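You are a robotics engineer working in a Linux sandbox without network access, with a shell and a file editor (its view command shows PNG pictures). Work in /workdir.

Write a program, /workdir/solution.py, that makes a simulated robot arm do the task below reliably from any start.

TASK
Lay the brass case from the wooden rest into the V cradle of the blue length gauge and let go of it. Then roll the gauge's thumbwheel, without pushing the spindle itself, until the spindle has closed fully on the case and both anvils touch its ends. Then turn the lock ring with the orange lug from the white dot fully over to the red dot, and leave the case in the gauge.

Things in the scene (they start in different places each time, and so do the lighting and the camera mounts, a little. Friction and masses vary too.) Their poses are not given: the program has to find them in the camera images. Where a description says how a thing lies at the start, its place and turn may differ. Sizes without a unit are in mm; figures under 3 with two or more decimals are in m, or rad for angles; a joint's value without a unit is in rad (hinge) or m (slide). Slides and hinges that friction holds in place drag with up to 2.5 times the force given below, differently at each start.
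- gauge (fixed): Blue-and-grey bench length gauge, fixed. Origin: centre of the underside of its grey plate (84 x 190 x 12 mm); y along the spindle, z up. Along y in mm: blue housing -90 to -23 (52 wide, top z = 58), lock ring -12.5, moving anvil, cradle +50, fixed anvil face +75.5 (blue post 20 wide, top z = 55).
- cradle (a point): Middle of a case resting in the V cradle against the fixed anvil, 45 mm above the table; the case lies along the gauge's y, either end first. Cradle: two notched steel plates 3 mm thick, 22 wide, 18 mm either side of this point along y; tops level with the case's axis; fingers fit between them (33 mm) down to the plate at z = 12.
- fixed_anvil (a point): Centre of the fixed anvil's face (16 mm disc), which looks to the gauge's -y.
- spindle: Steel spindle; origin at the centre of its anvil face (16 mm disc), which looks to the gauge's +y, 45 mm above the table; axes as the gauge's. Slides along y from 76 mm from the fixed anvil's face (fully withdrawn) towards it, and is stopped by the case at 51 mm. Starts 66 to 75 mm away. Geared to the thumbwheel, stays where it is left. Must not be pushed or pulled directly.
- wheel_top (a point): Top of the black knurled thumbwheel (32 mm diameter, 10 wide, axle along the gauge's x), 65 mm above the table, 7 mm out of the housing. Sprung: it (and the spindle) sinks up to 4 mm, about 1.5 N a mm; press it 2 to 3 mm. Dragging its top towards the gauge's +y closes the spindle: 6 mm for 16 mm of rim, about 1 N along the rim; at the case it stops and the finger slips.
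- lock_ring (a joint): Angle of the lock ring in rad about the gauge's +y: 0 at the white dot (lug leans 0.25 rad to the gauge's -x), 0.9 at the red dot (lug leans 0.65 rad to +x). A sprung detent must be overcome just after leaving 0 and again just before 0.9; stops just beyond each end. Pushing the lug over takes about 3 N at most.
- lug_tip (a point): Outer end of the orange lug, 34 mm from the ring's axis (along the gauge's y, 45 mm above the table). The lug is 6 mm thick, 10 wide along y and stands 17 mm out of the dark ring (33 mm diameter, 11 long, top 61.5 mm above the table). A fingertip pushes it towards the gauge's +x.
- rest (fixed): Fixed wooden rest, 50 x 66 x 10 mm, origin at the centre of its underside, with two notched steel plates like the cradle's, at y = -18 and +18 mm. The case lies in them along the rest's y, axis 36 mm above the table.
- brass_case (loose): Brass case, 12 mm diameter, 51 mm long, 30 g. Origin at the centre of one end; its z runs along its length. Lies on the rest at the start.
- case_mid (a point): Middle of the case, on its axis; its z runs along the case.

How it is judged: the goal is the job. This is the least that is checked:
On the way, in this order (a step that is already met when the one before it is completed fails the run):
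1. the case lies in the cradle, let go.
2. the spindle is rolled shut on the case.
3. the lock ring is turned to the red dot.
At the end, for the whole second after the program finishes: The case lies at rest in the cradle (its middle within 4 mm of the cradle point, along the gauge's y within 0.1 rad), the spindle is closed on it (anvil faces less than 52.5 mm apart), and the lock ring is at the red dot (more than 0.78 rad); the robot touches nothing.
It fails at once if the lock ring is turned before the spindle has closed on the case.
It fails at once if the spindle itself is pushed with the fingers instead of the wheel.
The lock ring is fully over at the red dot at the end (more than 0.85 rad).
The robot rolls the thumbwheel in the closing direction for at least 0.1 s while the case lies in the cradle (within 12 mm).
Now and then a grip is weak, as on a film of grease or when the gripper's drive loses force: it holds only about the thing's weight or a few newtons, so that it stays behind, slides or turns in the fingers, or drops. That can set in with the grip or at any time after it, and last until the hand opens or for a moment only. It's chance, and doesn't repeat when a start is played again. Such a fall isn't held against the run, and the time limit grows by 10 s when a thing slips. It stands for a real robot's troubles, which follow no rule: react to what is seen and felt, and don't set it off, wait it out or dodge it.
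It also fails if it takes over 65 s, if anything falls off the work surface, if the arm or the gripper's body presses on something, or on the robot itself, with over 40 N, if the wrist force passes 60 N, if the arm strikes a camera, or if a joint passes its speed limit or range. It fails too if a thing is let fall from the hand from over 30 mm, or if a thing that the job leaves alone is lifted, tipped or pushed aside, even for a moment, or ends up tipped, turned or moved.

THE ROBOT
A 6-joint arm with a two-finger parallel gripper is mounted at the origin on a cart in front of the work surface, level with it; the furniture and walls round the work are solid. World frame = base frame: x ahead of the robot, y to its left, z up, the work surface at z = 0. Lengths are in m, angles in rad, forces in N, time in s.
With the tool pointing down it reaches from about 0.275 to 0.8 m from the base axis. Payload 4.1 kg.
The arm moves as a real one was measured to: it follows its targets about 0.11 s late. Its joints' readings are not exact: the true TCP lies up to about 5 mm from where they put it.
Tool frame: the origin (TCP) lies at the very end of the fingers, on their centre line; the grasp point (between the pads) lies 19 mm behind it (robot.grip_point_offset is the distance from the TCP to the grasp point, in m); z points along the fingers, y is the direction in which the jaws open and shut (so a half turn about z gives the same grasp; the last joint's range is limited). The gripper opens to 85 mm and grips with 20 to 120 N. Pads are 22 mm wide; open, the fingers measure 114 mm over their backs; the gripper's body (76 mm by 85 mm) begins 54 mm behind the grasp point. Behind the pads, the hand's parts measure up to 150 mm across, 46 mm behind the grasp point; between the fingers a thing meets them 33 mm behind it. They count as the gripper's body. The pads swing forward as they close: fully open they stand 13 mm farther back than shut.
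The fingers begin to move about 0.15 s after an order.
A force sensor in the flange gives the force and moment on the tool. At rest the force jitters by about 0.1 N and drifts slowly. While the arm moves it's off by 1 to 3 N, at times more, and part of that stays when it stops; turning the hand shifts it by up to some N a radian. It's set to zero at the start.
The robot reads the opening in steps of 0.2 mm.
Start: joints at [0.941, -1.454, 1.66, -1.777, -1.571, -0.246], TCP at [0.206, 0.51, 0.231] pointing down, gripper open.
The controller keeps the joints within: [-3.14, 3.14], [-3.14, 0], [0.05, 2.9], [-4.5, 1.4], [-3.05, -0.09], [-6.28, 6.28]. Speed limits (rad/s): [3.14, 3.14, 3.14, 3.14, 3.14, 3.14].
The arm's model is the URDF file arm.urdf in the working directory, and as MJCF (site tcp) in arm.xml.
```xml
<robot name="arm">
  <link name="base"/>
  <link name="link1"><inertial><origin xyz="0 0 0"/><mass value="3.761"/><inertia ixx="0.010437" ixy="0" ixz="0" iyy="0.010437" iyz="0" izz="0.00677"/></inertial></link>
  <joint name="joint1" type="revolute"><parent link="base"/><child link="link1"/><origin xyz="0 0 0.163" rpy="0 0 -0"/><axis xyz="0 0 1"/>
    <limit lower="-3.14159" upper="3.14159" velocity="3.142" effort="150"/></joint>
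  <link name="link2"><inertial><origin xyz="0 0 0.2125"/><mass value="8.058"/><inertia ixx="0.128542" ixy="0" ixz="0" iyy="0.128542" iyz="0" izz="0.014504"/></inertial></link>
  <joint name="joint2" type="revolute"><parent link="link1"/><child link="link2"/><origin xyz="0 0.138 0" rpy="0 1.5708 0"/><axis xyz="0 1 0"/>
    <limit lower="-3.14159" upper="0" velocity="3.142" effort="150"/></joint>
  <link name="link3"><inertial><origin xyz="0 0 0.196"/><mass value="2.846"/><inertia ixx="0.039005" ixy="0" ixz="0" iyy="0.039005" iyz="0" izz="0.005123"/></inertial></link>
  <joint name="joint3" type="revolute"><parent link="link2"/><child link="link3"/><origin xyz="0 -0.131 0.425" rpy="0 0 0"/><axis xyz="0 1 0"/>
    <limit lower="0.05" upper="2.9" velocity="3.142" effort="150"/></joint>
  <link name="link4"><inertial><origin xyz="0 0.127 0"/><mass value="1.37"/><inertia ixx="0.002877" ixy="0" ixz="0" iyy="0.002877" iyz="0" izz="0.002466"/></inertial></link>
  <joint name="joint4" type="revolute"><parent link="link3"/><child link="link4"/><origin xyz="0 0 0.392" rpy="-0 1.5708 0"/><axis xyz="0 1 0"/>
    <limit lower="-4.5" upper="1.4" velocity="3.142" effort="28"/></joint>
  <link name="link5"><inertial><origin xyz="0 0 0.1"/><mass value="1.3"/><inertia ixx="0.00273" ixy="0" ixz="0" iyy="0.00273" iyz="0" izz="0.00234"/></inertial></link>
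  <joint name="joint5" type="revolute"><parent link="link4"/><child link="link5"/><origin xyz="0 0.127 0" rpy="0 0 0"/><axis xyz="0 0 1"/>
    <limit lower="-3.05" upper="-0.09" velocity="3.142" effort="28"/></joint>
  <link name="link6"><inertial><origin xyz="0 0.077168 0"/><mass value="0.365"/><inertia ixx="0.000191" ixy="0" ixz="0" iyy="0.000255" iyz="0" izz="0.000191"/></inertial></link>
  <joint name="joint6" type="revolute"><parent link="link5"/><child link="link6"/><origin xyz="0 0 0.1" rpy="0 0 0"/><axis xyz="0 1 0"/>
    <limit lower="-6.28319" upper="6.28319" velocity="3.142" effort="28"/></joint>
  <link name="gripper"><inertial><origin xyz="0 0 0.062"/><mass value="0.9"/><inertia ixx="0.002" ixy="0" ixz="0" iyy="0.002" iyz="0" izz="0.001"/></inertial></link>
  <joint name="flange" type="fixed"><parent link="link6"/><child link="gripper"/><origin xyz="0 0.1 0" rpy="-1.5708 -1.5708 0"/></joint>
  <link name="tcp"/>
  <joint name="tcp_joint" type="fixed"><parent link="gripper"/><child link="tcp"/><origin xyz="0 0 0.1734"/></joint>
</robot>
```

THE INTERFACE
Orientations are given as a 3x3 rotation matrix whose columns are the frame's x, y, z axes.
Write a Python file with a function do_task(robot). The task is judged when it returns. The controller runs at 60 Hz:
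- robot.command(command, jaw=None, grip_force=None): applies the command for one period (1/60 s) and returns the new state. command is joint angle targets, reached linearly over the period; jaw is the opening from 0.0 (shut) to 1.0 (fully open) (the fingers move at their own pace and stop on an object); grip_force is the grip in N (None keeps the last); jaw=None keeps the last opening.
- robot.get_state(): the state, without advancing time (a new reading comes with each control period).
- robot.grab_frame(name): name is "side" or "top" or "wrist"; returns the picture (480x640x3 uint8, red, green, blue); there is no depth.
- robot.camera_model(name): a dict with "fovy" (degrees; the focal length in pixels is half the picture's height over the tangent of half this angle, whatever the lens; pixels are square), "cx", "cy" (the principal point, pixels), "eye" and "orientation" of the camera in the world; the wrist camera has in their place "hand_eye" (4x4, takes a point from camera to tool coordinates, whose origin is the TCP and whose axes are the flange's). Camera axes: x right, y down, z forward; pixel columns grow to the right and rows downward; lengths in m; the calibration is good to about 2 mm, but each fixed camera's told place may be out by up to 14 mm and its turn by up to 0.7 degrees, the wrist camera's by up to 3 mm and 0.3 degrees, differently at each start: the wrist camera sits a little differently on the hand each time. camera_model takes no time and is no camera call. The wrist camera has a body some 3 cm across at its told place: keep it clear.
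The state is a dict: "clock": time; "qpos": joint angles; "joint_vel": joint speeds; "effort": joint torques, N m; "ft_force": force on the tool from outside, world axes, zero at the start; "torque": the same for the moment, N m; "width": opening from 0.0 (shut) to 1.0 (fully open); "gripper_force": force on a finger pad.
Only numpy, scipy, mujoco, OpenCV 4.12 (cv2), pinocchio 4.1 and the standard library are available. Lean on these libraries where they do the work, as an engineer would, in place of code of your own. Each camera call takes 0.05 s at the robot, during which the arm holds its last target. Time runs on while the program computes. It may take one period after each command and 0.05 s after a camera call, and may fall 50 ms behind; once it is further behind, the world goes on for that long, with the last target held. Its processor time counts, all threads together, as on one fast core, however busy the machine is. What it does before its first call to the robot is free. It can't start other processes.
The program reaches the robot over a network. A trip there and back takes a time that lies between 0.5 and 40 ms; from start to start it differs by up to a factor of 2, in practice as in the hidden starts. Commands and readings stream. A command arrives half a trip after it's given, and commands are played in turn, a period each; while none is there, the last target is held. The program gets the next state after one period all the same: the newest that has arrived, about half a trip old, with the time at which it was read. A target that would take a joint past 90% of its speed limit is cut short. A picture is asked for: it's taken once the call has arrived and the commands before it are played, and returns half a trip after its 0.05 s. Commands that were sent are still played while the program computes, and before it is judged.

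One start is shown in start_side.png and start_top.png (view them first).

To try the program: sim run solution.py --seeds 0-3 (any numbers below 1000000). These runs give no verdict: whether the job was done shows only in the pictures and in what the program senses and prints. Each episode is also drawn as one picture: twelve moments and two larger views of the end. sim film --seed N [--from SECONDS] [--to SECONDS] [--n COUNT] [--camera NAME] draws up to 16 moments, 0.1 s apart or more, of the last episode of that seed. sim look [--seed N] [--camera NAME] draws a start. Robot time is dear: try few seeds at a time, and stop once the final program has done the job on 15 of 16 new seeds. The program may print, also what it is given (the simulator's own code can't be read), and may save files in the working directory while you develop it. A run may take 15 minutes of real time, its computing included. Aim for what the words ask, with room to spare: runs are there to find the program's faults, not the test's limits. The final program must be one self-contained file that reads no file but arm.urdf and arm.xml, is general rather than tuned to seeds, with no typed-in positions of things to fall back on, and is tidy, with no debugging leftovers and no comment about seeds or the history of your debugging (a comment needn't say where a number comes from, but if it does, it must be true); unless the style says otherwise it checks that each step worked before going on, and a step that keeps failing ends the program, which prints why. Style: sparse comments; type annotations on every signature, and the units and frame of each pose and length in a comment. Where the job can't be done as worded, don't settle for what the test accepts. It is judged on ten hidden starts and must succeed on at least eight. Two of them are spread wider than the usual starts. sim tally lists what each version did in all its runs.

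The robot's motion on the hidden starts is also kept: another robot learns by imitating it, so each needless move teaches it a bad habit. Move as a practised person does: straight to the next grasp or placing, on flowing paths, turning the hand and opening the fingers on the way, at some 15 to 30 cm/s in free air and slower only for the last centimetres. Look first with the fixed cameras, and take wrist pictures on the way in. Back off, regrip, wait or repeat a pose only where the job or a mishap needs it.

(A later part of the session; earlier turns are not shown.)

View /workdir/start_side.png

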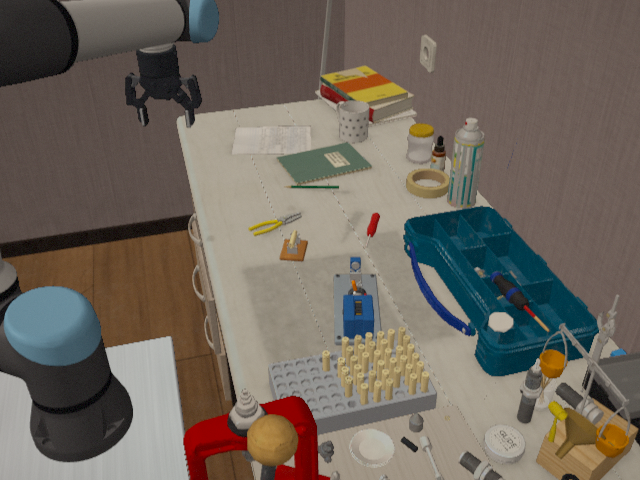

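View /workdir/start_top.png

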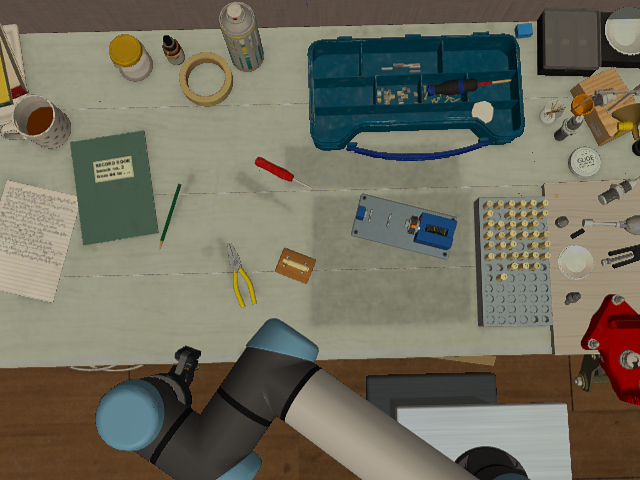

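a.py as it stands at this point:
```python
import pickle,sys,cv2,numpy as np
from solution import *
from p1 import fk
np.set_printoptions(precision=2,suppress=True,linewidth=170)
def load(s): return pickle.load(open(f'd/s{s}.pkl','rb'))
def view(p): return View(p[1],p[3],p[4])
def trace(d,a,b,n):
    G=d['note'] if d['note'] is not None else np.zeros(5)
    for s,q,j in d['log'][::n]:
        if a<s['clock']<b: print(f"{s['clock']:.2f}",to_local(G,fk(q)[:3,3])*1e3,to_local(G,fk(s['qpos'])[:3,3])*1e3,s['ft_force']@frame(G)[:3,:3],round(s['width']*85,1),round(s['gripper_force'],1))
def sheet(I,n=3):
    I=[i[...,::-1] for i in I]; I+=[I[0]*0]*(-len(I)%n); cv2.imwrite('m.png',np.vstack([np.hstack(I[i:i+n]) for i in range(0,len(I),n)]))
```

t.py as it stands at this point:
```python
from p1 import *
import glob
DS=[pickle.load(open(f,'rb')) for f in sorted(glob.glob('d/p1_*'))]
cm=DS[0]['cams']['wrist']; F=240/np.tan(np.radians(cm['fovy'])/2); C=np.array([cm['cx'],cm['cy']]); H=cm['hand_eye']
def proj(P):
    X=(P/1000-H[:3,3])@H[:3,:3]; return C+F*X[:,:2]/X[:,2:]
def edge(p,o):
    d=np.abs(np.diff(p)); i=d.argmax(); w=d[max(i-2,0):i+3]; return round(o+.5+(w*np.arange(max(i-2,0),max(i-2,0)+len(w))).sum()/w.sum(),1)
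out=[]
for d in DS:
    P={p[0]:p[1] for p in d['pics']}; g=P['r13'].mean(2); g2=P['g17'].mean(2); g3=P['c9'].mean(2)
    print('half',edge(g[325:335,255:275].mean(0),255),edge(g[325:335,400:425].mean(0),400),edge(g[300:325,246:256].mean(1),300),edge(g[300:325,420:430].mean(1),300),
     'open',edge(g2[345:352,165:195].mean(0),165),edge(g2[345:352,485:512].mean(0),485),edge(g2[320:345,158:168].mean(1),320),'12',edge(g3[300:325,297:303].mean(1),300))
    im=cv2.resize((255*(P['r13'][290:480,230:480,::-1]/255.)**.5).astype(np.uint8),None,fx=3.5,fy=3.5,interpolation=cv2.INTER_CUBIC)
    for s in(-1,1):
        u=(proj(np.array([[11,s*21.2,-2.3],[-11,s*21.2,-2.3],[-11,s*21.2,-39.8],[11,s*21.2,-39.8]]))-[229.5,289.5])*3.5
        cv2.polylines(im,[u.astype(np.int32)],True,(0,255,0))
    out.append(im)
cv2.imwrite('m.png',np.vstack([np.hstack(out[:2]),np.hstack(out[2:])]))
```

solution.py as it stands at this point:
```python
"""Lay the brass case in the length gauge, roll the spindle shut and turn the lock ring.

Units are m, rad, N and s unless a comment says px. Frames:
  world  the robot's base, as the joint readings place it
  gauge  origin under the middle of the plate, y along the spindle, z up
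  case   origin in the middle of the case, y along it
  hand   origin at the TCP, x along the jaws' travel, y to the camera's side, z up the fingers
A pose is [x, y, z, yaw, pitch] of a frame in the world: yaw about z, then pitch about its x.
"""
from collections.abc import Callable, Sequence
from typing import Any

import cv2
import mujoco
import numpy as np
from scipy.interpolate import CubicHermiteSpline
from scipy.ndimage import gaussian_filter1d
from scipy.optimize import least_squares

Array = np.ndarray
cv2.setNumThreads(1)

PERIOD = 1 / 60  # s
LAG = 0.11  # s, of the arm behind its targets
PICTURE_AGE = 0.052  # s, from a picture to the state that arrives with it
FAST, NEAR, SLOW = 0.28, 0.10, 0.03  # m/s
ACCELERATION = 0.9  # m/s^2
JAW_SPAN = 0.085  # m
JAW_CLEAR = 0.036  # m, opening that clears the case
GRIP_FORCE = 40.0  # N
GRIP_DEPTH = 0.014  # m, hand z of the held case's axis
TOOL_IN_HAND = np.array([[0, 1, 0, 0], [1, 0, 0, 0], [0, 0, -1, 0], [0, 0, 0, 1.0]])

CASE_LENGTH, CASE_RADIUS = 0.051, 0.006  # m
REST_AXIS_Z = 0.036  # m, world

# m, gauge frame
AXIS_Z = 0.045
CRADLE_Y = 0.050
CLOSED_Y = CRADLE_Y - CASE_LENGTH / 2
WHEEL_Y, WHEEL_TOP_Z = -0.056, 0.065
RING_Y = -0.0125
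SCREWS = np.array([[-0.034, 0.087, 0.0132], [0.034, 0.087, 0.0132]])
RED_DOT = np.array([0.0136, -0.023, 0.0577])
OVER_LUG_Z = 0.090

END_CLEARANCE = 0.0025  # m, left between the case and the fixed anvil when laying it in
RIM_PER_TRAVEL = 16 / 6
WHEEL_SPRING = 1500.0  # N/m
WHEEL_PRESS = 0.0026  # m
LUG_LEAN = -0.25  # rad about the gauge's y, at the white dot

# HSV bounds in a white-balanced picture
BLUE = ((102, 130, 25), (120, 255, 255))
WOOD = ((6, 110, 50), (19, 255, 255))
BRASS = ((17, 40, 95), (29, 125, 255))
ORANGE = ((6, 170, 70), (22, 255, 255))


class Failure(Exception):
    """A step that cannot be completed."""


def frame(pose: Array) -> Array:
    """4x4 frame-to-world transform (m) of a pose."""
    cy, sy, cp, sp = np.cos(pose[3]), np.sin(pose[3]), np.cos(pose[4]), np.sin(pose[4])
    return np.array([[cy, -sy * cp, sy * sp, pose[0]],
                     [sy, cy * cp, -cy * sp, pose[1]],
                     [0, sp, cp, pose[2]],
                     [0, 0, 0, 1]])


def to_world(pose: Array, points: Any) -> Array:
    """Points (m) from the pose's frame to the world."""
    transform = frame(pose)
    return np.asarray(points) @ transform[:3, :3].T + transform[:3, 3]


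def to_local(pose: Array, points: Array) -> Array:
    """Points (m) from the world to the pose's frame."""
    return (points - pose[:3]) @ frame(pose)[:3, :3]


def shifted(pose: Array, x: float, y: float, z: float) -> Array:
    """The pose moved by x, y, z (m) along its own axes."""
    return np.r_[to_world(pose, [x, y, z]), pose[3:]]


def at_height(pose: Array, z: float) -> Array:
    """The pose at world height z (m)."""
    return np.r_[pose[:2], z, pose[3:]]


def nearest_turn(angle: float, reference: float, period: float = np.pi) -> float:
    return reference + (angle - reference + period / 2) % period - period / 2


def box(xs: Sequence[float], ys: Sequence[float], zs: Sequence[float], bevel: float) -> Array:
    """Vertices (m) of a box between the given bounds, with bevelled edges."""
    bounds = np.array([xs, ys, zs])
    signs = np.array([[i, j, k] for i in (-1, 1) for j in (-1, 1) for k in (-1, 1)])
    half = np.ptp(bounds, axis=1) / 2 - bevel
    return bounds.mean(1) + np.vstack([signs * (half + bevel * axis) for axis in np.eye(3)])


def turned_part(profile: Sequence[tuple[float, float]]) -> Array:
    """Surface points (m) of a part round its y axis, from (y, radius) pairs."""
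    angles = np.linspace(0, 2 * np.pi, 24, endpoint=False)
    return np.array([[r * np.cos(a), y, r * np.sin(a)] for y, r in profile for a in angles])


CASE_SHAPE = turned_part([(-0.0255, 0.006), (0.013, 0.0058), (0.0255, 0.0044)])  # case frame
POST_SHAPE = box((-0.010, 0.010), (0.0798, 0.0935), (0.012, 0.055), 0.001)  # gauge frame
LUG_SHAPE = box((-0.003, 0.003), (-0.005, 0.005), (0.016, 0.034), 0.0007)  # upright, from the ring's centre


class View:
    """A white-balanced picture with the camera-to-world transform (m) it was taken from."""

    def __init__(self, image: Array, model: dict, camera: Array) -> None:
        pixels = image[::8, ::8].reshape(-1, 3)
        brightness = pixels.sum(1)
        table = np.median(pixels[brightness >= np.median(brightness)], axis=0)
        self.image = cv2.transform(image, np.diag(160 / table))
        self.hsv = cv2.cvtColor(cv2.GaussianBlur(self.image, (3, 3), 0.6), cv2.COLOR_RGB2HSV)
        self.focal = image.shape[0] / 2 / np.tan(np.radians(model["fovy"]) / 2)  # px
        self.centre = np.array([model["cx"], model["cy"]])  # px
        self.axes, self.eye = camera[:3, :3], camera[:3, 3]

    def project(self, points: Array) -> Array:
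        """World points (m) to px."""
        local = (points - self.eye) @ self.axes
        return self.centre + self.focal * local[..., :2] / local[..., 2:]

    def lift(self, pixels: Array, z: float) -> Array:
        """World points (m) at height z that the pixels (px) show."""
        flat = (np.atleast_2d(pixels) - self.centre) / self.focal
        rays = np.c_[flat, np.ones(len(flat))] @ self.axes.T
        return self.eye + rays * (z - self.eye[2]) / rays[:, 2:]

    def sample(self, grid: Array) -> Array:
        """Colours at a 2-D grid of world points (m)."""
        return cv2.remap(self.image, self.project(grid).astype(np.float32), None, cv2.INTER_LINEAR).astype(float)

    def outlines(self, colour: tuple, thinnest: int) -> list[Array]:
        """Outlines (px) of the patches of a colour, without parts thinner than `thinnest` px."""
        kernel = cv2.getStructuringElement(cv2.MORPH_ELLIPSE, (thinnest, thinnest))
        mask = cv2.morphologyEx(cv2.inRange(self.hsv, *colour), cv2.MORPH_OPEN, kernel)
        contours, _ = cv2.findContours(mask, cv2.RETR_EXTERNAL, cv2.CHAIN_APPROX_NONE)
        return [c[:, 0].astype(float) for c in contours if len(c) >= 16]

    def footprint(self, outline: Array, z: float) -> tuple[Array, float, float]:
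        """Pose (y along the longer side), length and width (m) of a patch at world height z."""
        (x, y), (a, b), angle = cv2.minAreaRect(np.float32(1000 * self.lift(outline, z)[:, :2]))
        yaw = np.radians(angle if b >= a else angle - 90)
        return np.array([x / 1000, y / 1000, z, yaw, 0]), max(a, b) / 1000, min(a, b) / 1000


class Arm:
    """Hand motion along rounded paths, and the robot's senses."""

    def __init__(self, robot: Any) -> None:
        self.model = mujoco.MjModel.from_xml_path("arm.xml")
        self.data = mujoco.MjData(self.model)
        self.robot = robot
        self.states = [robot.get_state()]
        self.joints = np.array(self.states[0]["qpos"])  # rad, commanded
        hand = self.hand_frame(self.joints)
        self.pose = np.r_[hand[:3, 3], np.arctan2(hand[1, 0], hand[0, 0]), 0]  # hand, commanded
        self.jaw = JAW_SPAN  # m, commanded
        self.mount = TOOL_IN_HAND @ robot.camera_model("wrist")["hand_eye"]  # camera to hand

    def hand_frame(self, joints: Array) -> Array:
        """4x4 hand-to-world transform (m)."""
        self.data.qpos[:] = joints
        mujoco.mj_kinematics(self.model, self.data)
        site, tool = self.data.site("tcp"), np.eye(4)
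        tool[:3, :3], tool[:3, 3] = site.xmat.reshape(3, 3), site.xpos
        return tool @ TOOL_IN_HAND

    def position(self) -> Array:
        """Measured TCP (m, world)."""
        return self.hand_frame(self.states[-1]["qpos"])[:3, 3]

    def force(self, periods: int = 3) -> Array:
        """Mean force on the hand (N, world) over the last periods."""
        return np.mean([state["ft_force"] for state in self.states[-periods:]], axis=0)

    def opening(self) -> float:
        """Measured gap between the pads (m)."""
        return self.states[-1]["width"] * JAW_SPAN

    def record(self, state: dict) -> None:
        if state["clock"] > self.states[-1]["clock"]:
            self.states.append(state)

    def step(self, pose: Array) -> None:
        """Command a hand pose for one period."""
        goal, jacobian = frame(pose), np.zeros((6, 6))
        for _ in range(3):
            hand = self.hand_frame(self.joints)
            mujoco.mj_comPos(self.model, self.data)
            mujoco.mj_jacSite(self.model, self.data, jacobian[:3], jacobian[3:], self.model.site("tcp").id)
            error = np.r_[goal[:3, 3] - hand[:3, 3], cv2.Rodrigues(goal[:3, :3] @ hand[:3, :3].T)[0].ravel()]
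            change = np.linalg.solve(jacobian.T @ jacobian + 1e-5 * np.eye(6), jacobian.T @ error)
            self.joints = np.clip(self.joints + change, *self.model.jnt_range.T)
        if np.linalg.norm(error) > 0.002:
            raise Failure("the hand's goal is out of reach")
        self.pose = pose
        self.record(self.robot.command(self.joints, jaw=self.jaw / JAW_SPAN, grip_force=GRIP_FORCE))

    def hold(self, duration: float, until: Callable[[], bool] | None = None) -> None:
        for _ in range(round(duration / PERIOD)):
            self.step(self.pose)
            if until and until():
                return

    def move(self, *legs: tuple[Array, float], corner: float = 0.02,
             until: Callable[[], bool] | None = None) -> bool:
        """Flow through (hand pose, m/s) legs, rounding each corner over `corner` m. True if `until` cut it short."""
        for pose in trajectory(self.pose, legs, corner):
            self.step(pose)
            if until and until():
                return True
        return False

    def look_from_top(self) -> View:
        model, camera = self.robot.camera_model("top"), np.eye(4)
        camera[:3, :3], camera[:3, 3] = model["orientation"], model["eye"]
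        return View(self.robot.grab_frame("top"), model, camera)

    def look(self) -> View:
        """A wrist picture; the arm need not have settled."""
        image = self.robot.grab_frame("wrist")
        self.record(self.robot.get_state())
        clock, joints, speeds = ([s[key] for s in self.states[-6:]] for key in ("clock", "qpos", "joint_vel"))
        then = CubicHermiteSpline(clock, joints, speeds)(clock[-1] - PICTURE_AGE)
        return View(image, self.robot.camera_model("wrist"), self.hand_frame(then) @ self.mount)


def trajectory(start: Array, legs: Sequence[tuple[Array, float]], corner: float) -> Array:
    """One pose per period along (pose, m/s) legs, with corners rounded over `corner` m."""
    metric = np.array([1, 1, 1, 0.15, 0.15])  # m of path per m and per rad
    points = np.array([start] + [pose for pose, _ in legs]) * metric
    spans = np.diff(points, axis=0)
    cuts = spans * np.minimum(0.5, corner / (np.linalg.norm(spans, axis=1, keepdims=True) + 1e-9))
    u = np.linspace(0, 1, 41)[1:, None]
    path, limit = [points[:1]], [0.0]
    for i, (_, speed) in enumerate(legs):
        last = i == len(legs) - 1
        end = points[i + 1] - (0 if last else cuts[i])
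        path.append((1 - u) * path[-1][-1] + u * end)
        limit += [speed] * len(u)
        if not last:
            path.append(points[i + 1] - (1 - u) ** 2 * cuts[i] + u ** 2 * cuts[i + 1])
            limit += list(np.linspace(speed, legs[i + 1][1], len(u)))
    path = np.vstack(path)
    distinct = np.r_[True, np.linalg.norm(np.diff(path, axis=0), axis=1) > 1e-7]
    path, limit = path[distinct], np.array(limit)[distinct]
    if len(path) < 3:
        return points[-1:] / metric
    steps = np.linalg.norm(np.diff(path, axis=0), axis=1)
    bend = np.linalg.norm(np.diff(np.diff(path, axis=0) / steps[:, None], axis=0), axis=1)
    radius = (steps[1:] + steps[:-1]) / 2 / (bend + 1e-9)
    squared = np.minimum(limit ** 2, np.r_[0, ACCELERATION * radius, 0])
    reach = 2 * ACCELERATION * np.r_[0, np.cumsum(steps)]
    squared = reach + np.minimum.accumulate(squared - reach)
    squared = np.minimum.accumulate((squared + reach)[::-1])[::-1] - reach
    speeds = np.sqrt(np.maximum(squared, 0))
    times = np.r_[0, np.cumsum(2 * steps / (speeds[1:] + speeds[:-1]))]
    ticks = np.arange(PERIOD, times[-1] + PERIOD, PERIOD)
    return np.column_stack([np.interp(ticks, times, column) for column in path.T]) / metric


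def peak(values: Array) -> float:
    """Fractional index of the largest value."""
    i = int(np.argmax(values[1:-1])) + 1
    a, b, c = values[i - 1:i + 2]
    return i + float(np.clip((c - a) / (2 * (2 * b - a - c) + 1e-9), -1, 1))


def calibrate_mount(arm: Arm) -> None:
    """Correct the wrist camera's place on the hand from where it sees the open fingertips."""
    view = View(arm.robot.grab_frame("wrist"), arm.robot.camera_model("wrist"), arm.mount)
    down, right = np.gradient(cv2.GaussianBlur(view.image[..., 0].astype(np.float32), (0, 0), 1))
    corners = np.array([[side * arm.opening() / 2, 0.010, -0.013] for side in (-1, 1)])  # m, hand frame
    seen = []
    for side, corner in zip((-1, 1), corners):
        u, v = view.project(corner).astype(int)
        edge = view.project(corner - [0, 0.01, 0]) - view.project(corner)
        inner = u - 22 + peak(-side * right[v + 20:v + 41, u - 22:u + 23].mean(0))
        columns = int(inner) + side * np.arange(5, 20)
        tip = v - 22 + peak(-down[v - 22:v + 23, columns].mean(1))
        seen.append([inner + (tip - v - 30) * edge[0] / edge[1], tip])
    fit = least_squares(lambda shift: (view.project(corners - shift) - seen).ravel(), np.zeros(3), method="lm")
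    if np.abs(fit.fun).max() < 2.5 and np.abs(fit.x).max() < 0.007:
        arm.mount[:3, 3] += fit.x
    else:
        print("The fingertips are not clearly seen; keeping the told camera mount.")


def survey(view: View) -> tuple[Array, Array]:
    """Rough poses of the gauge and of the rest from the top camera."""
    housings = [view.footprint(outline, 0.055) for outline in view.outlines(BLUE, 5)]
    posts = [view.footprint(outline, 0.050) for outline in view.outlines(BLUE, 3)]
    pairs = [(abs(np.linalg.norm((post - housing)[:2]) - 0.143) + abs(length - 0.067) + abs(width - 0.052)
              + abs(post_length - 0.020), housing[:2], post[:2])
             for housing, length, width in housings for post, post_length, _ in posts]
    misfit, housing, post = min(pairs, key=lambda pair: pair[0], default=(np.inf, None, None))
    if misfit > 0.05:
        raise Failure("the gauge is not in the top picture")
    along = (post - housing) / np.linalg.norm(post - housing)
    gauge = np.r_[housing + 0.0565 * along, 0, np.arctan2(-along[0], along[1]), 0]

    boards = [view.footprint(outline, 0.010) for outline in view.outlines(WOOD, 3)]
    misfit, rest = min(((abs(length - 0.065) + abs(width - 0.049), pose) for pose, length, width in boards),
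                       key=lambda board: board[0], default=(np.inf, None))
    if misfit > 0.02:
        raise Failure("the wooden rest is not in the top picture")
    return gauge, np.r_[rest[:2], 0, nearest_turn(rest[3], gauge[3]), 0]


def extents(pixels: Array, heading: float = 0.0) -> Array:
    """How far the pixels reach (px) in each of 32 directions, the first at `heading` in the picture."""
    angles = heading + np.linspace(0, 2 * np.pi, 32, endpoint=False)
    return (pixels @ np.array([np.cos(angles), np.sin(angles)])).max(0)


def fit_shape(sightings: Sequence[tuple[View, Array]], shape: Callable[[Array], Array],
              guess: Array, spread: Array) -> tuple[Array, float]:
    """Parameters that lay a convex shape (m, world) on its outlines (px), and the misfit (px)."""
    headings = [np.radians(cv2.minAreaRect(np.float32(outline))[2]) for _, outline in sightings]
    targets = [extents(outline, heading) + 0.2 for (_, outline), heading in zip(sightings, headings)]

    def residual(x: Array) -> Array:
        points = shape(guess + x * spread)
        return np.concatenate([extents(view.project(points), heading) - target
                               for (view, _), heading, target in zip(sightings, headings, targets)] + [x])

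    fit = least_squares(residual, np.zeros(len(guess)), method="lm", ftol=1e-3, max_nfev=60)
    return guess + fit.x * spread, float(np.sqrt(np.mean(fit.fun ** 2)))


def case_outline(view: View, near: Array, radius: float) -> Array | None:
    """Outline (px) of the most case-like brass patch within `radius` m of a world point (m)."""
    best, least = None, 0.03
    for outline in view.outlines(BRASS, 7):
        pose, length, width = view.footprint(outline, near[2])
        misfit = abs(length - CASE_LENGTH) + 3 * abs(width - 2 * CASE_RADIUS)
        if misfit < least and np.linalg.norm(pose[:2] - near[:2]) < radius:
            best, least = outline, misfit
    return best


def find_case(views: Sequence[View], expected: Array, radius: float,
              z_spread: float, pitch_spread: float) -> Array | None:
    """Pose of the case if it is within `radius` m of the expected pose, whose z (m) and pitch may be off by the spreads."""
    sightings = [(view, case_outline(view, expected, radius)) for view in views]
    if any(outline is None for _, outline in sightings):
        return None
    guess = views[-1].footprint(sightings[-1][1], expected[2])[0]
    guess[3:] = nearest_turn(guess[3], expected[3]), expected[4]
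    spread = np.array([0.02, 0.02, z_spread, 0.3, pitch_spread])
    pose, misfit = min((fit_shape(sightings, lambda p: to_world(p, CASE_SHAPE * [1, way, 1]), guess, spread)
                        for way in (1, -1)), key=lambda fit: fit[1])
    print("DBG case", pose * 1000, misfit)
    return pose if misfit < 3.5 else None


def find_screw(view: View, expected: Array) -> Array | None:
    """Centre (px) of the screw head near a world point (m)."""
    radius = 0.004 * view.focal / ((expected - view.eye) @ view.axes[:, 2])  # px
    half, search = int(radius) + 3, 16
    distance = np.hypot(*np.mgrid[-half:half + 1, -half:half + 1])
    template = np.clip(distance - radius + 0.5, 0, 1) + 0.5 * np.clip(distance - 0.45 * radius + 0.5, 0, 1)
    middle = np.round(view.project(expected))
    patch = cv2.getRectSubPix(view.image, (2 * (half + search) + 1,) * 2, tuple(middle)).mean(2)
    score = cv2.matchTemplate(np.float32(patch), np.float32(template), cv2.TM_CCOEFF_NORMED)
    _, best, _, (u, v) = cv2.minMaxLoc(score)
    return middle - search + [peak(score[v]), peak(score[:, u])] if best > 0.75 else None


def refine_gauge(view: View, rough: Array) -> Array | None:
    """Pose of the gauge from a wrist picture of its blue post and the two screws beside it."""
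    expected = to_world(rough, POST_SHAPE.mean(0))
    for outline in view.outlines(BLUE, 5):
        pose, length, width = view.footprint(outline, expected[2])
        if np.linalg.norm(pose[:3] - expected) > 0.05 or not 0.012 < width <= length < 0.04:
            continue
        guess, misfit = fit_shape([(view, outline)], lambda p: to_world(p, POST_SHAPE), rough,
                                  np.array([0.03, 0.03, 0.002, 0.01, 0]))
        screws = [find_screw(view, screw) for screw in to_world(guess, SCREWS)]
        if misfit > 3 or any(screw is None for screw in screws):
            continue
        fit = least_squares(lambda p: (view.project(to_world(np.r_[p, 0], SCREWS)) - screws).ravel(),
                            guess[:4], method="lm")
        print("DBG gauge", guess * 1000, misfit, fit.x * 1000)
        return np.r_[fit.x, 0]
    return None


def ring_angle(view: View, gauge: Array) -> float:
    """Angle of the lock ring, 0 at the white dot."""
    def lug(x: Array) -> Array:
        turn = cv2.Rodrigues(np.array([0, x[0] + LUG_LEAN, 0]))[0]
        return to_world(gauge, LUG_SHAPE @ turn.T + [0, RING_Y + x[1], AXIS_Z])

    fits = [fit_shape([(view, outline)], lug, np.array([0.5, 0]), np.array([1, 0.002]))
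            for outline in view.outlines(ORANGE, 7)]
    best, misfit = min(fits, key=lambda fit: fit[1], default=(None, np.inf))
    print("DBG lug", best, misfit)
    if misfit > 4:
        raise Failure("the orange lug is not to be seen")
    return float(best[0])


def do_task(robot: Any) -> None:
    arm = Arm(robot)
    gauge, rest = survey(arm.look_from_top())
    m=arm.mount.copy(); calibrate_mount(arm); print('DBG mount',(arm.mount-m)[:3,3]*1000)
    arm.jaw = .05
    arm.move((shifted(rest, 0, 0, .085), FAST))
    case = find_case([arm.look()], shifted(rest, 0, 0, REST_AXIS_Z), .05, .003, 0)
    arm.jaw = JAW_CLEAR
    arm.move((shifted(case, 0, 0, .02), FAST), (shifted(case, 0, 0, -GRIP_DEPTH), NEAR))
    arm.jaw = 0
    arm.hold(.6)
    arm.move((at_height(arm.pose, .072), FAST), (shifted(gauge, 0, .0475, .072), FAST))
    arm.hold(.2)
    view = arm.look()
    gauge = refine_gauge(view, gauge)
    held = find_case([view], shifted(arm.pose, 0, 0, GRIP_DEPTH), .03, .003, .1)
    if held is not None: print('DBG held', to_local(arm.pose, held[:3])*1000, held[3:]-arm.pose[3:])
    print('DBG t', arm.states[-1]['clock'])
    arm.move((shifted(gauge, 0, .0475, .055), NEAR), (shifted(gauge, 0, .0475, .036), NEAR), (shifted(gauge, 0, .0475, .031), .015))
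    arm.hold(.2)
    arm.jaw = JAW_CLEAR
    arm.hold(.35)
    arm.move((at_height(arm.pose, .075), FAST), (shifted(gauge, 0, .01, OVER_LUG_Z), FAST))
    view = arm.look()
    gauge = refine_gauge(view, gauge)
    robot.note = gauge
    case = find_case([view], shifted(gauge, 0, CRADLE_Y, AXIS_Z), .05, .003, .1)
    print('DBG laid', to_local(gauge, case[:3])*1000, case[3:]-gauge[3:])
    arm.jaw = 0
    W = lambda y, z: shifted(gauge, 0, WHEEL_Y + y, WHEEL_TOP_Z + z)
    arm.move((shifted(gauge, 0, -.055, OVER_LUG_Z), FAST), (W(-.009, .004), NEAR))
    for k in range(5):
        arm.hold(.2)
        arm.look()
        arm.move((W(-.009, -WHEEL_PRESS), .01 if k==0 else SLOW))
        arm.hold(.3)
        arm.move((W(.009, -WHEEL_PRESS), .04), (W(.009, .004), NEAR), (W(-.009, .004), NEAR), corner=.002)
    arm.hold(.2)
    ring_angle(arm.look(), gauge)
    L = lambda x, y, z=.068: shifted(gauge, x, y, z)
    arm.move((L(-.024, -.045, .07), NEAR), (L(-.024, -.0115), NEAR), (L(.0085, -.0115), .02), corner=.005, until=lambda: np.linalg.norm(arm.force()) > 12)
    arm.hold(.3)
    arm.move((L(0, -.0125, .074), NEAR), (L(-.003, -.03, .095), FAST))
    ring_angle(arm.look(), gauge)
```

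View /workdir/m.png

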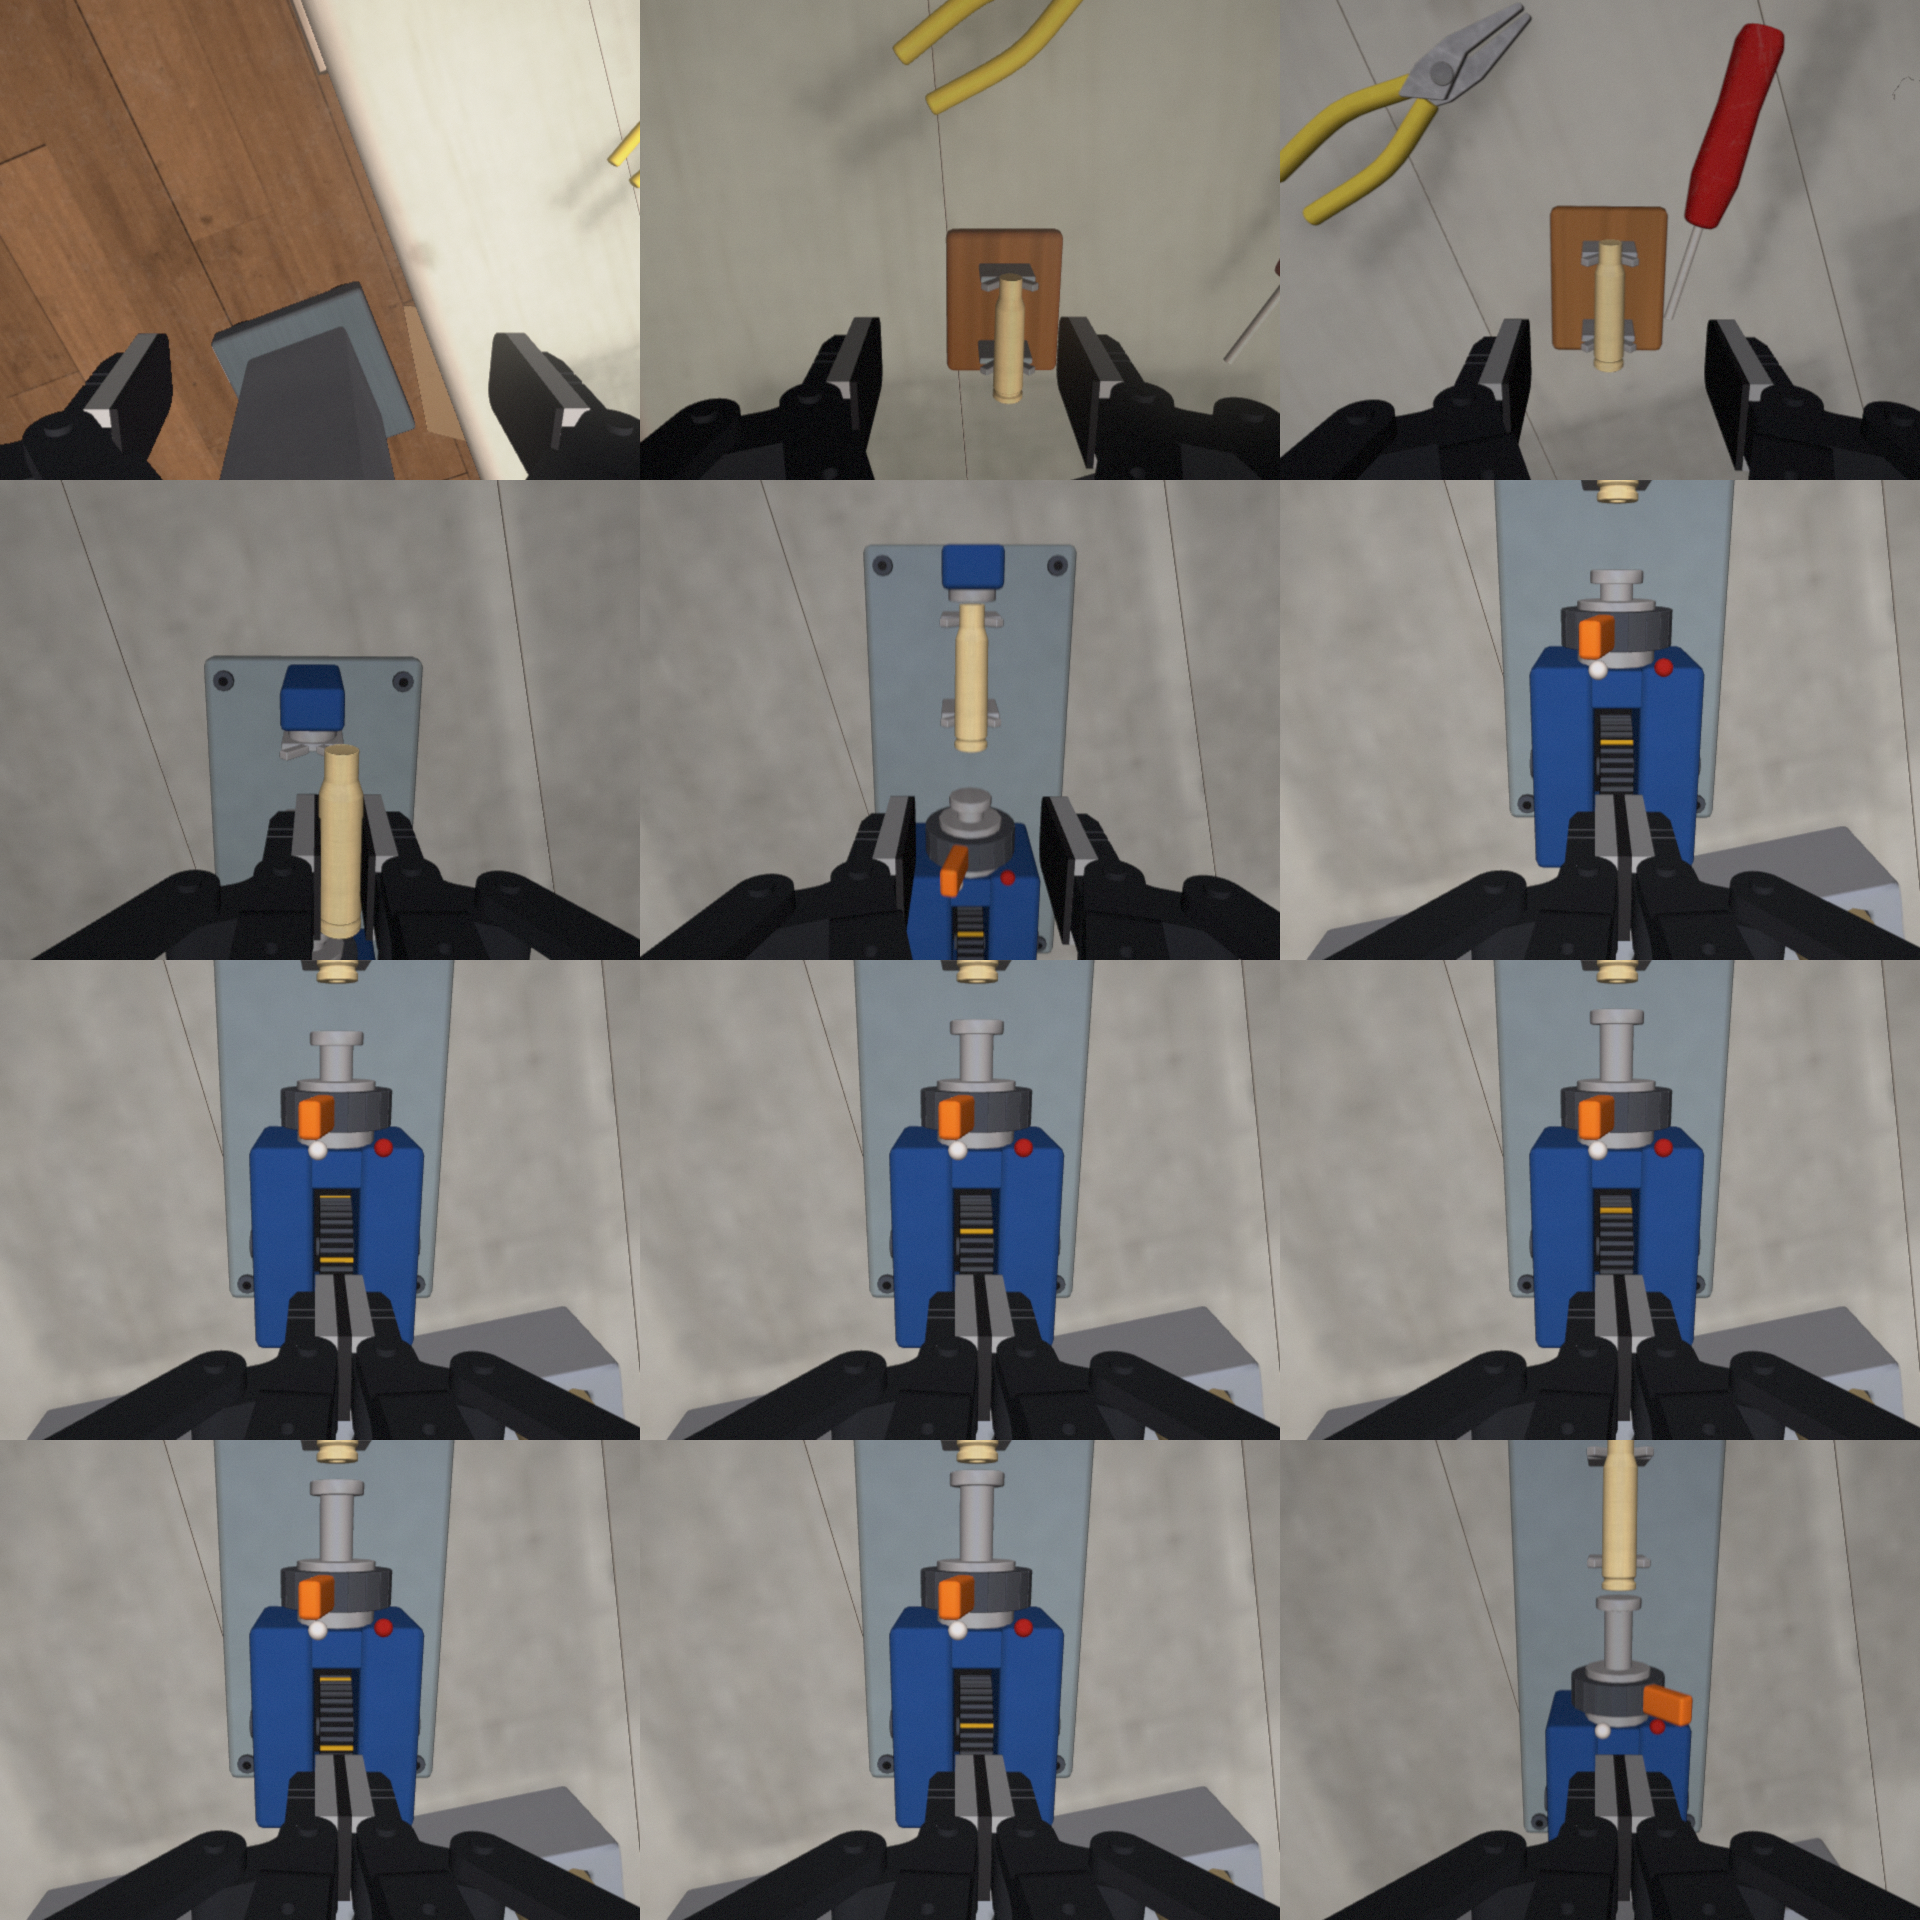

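```bash
cd /workdir; sed -i 's/^    if np.abs(fit.fun).max() < 2.5/    print("DBG tips", np.round(seen,1).ravel(), fit.fun, fit.x*1000)\n&/' solution.py; cat > t.py <<'E'
from a import *
import glob,types
DS=[pickle.load(open(f,'rb')) for f in sorted(glob.glob('d/p1_*'))]
cm=DS[0]['cams']['wrist']
REST=box((-.025,.025),(-.033,.033),(0,.01),.001)
S=[(d['pics'][0][1],d['pics'][3][1],fk(d['pics'][3][3]['qpos'])@cm['hand_eye'],d) for d in DS]+[(d['pics'][1][1],d['pics'][2][1],d['pics'][2][4],None) for d in map(load,(1,2))]
out=[]
for im,im2,T,d in S:
    arm=types.SimpleNamespace(robot=types.SimpleNamespace(grab_frame=lambda n:im,camera_model=lambda n:cm),mount=TOOL_IN_HAND@cm['hand_eye'],opening=lambda:.085)
    m=arm.mount.copy();calibrate_mount(arm); K=np.linalg.inv(m)@arm.mount
    v=View(im2,cm,T@K)
    c=find_case([v],np.r_[v.lift([330,300],.036)[0],0,0],.06,.003,0)
    o=np.vstack([o for o in v.outlines(WOOD,5) if np.linalg.norm(v.lift(o.mean(0),.01)[0,:2]-c[:2])<.04])
    r,mis=fit_shape([(v,o)],lambda p:to_world(p,REST),at_height(c,0),np.array([.02,.02,.005,.2,0])); print('rest',r*1000,mis,to_local(r,c[:3])*1000)
    if d: refine_gauge(View(d['pics'][5][1],cm,fk(d['pics'][5][3]['qpos'])@cm['hand_eye']@K),np.r_[d['G'],0])
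    I=v.image.copy()
    for q in v.outlines(BRASS,7)+[o]: q=q.astype(int); I[q[:,1],q[:,0]]=(0,0,255)
    u=v.project(c[:3]).astype(int); out.append(cv2.resize(I[u[1]-120:u[1]+85,u[0]-75:u[0]+75],None,fx=4,fy=4,interpolation=0))
sheet(out)
E
python t.py
```

View /workdir/m.png

```text
DBG tips [180.8 294.  477.4 280.9] [ 0.01 -6.71 -0.01  6.71] [  2.02  -5.09 -12.37]
The fingertips are not clearly seen; keeping the told camera mount.
DBG case [501.45 342.59  37.14  -9.15   0.  ] 0.26509800931669514
rest [501.52 342.17  -2.83  -4.26   0.  ] 0.3853752920434043 [-0.07  0.42 39.98]
DBG gauge [474.42 118.5   -4.1  -33.5    0.  ] 0.4967969450206588 [473.09 120.08   4.41 -44.26]
DBG tips [175.  285.9 485.5 289.9] [-0.    1.86  0.   -1.86] [  1.91  -7.44 -18.86]
The fingertips are not clearly seen; keeping the told camera mount.
DBG case [ 432.55  376.31   34.16 -264.54    0.  ] 0.3271791655214673
rest [ 432.14  374.13  -10.08 -279.09    0.  ] 0.9552515674353751 [-0.21  2.21 44.23]
DBG tips [176.7 284.4 477.  305.1] [ -0.01  10.22   0.01 -10.22] [  2.72  -3.77 -14.7 ]
The fingertips are not clearly seen; keeping the told camera mount.
DBG case [ 412.83  444.32   32.91 -369.81    0.  ] 0.34306209673984034
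rest [ 411.93  441.7    -6.23 -373.17    0.  ] 0.4129560934997225 [-0.11  2.77 39.14]
DBG gauge [ 483.09  238.25   -5.79 -135.48    0.  ] 0.5802413294553348 [ 482.91  239.83    1.49 -136.19]
DBG tips [191.8 293.8 477.  282.6] [ 0.01 -5.74 -0.01  5.74] [ 0.27 -2.67 -6.69]
The fingertips are not clearly seen; keeping the told camera mount.
DBG case [ 472.04  372.31   37.35 -364.65    0.  ] 0.23999921062056082
rest [ 471.27  368.7    -7.84 -341.69    0.  ] 1.1901632393835022 [-0.48  3.66 45.19]
DBG gauge [ 460.96  114.96   -5.03 -248.05    0.  ] 0.5766241111006823 [ 461.3   116.73    2.27 -251.81]
DBG tips [179.7 293.9 472.9 309.1] [-0.01  7.45  0.01 -7.45] [  2.79  -0.52 -11.83]
The fingertips are not clearly seen; keeping the told camera mount.
DBG case [431.29 340.39  30.43 -72.09   0.  ] 0.5619266008838898
rest [431.77 343.56  -8.41 -76.76   0.  ] 0.6031139224895793 [-0.23 -3.2  38.83]
DBG tips [192.1 293.5 477.3 282.1] [ 0.01 -5.85 -0.01  5.85] [ 0.19 -2.76 -6.63]
The fingertips are not clearly seen; keeping the told camera mount.
DBG case [ 472.04  371.83   36.29 -363.76    0.  ] 0.3227950744139268
rest [ 471.32  369.05   -6.61 -363.08    0.  ] 0.4308100695414171 [-0.31  2.85 42.89]
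```

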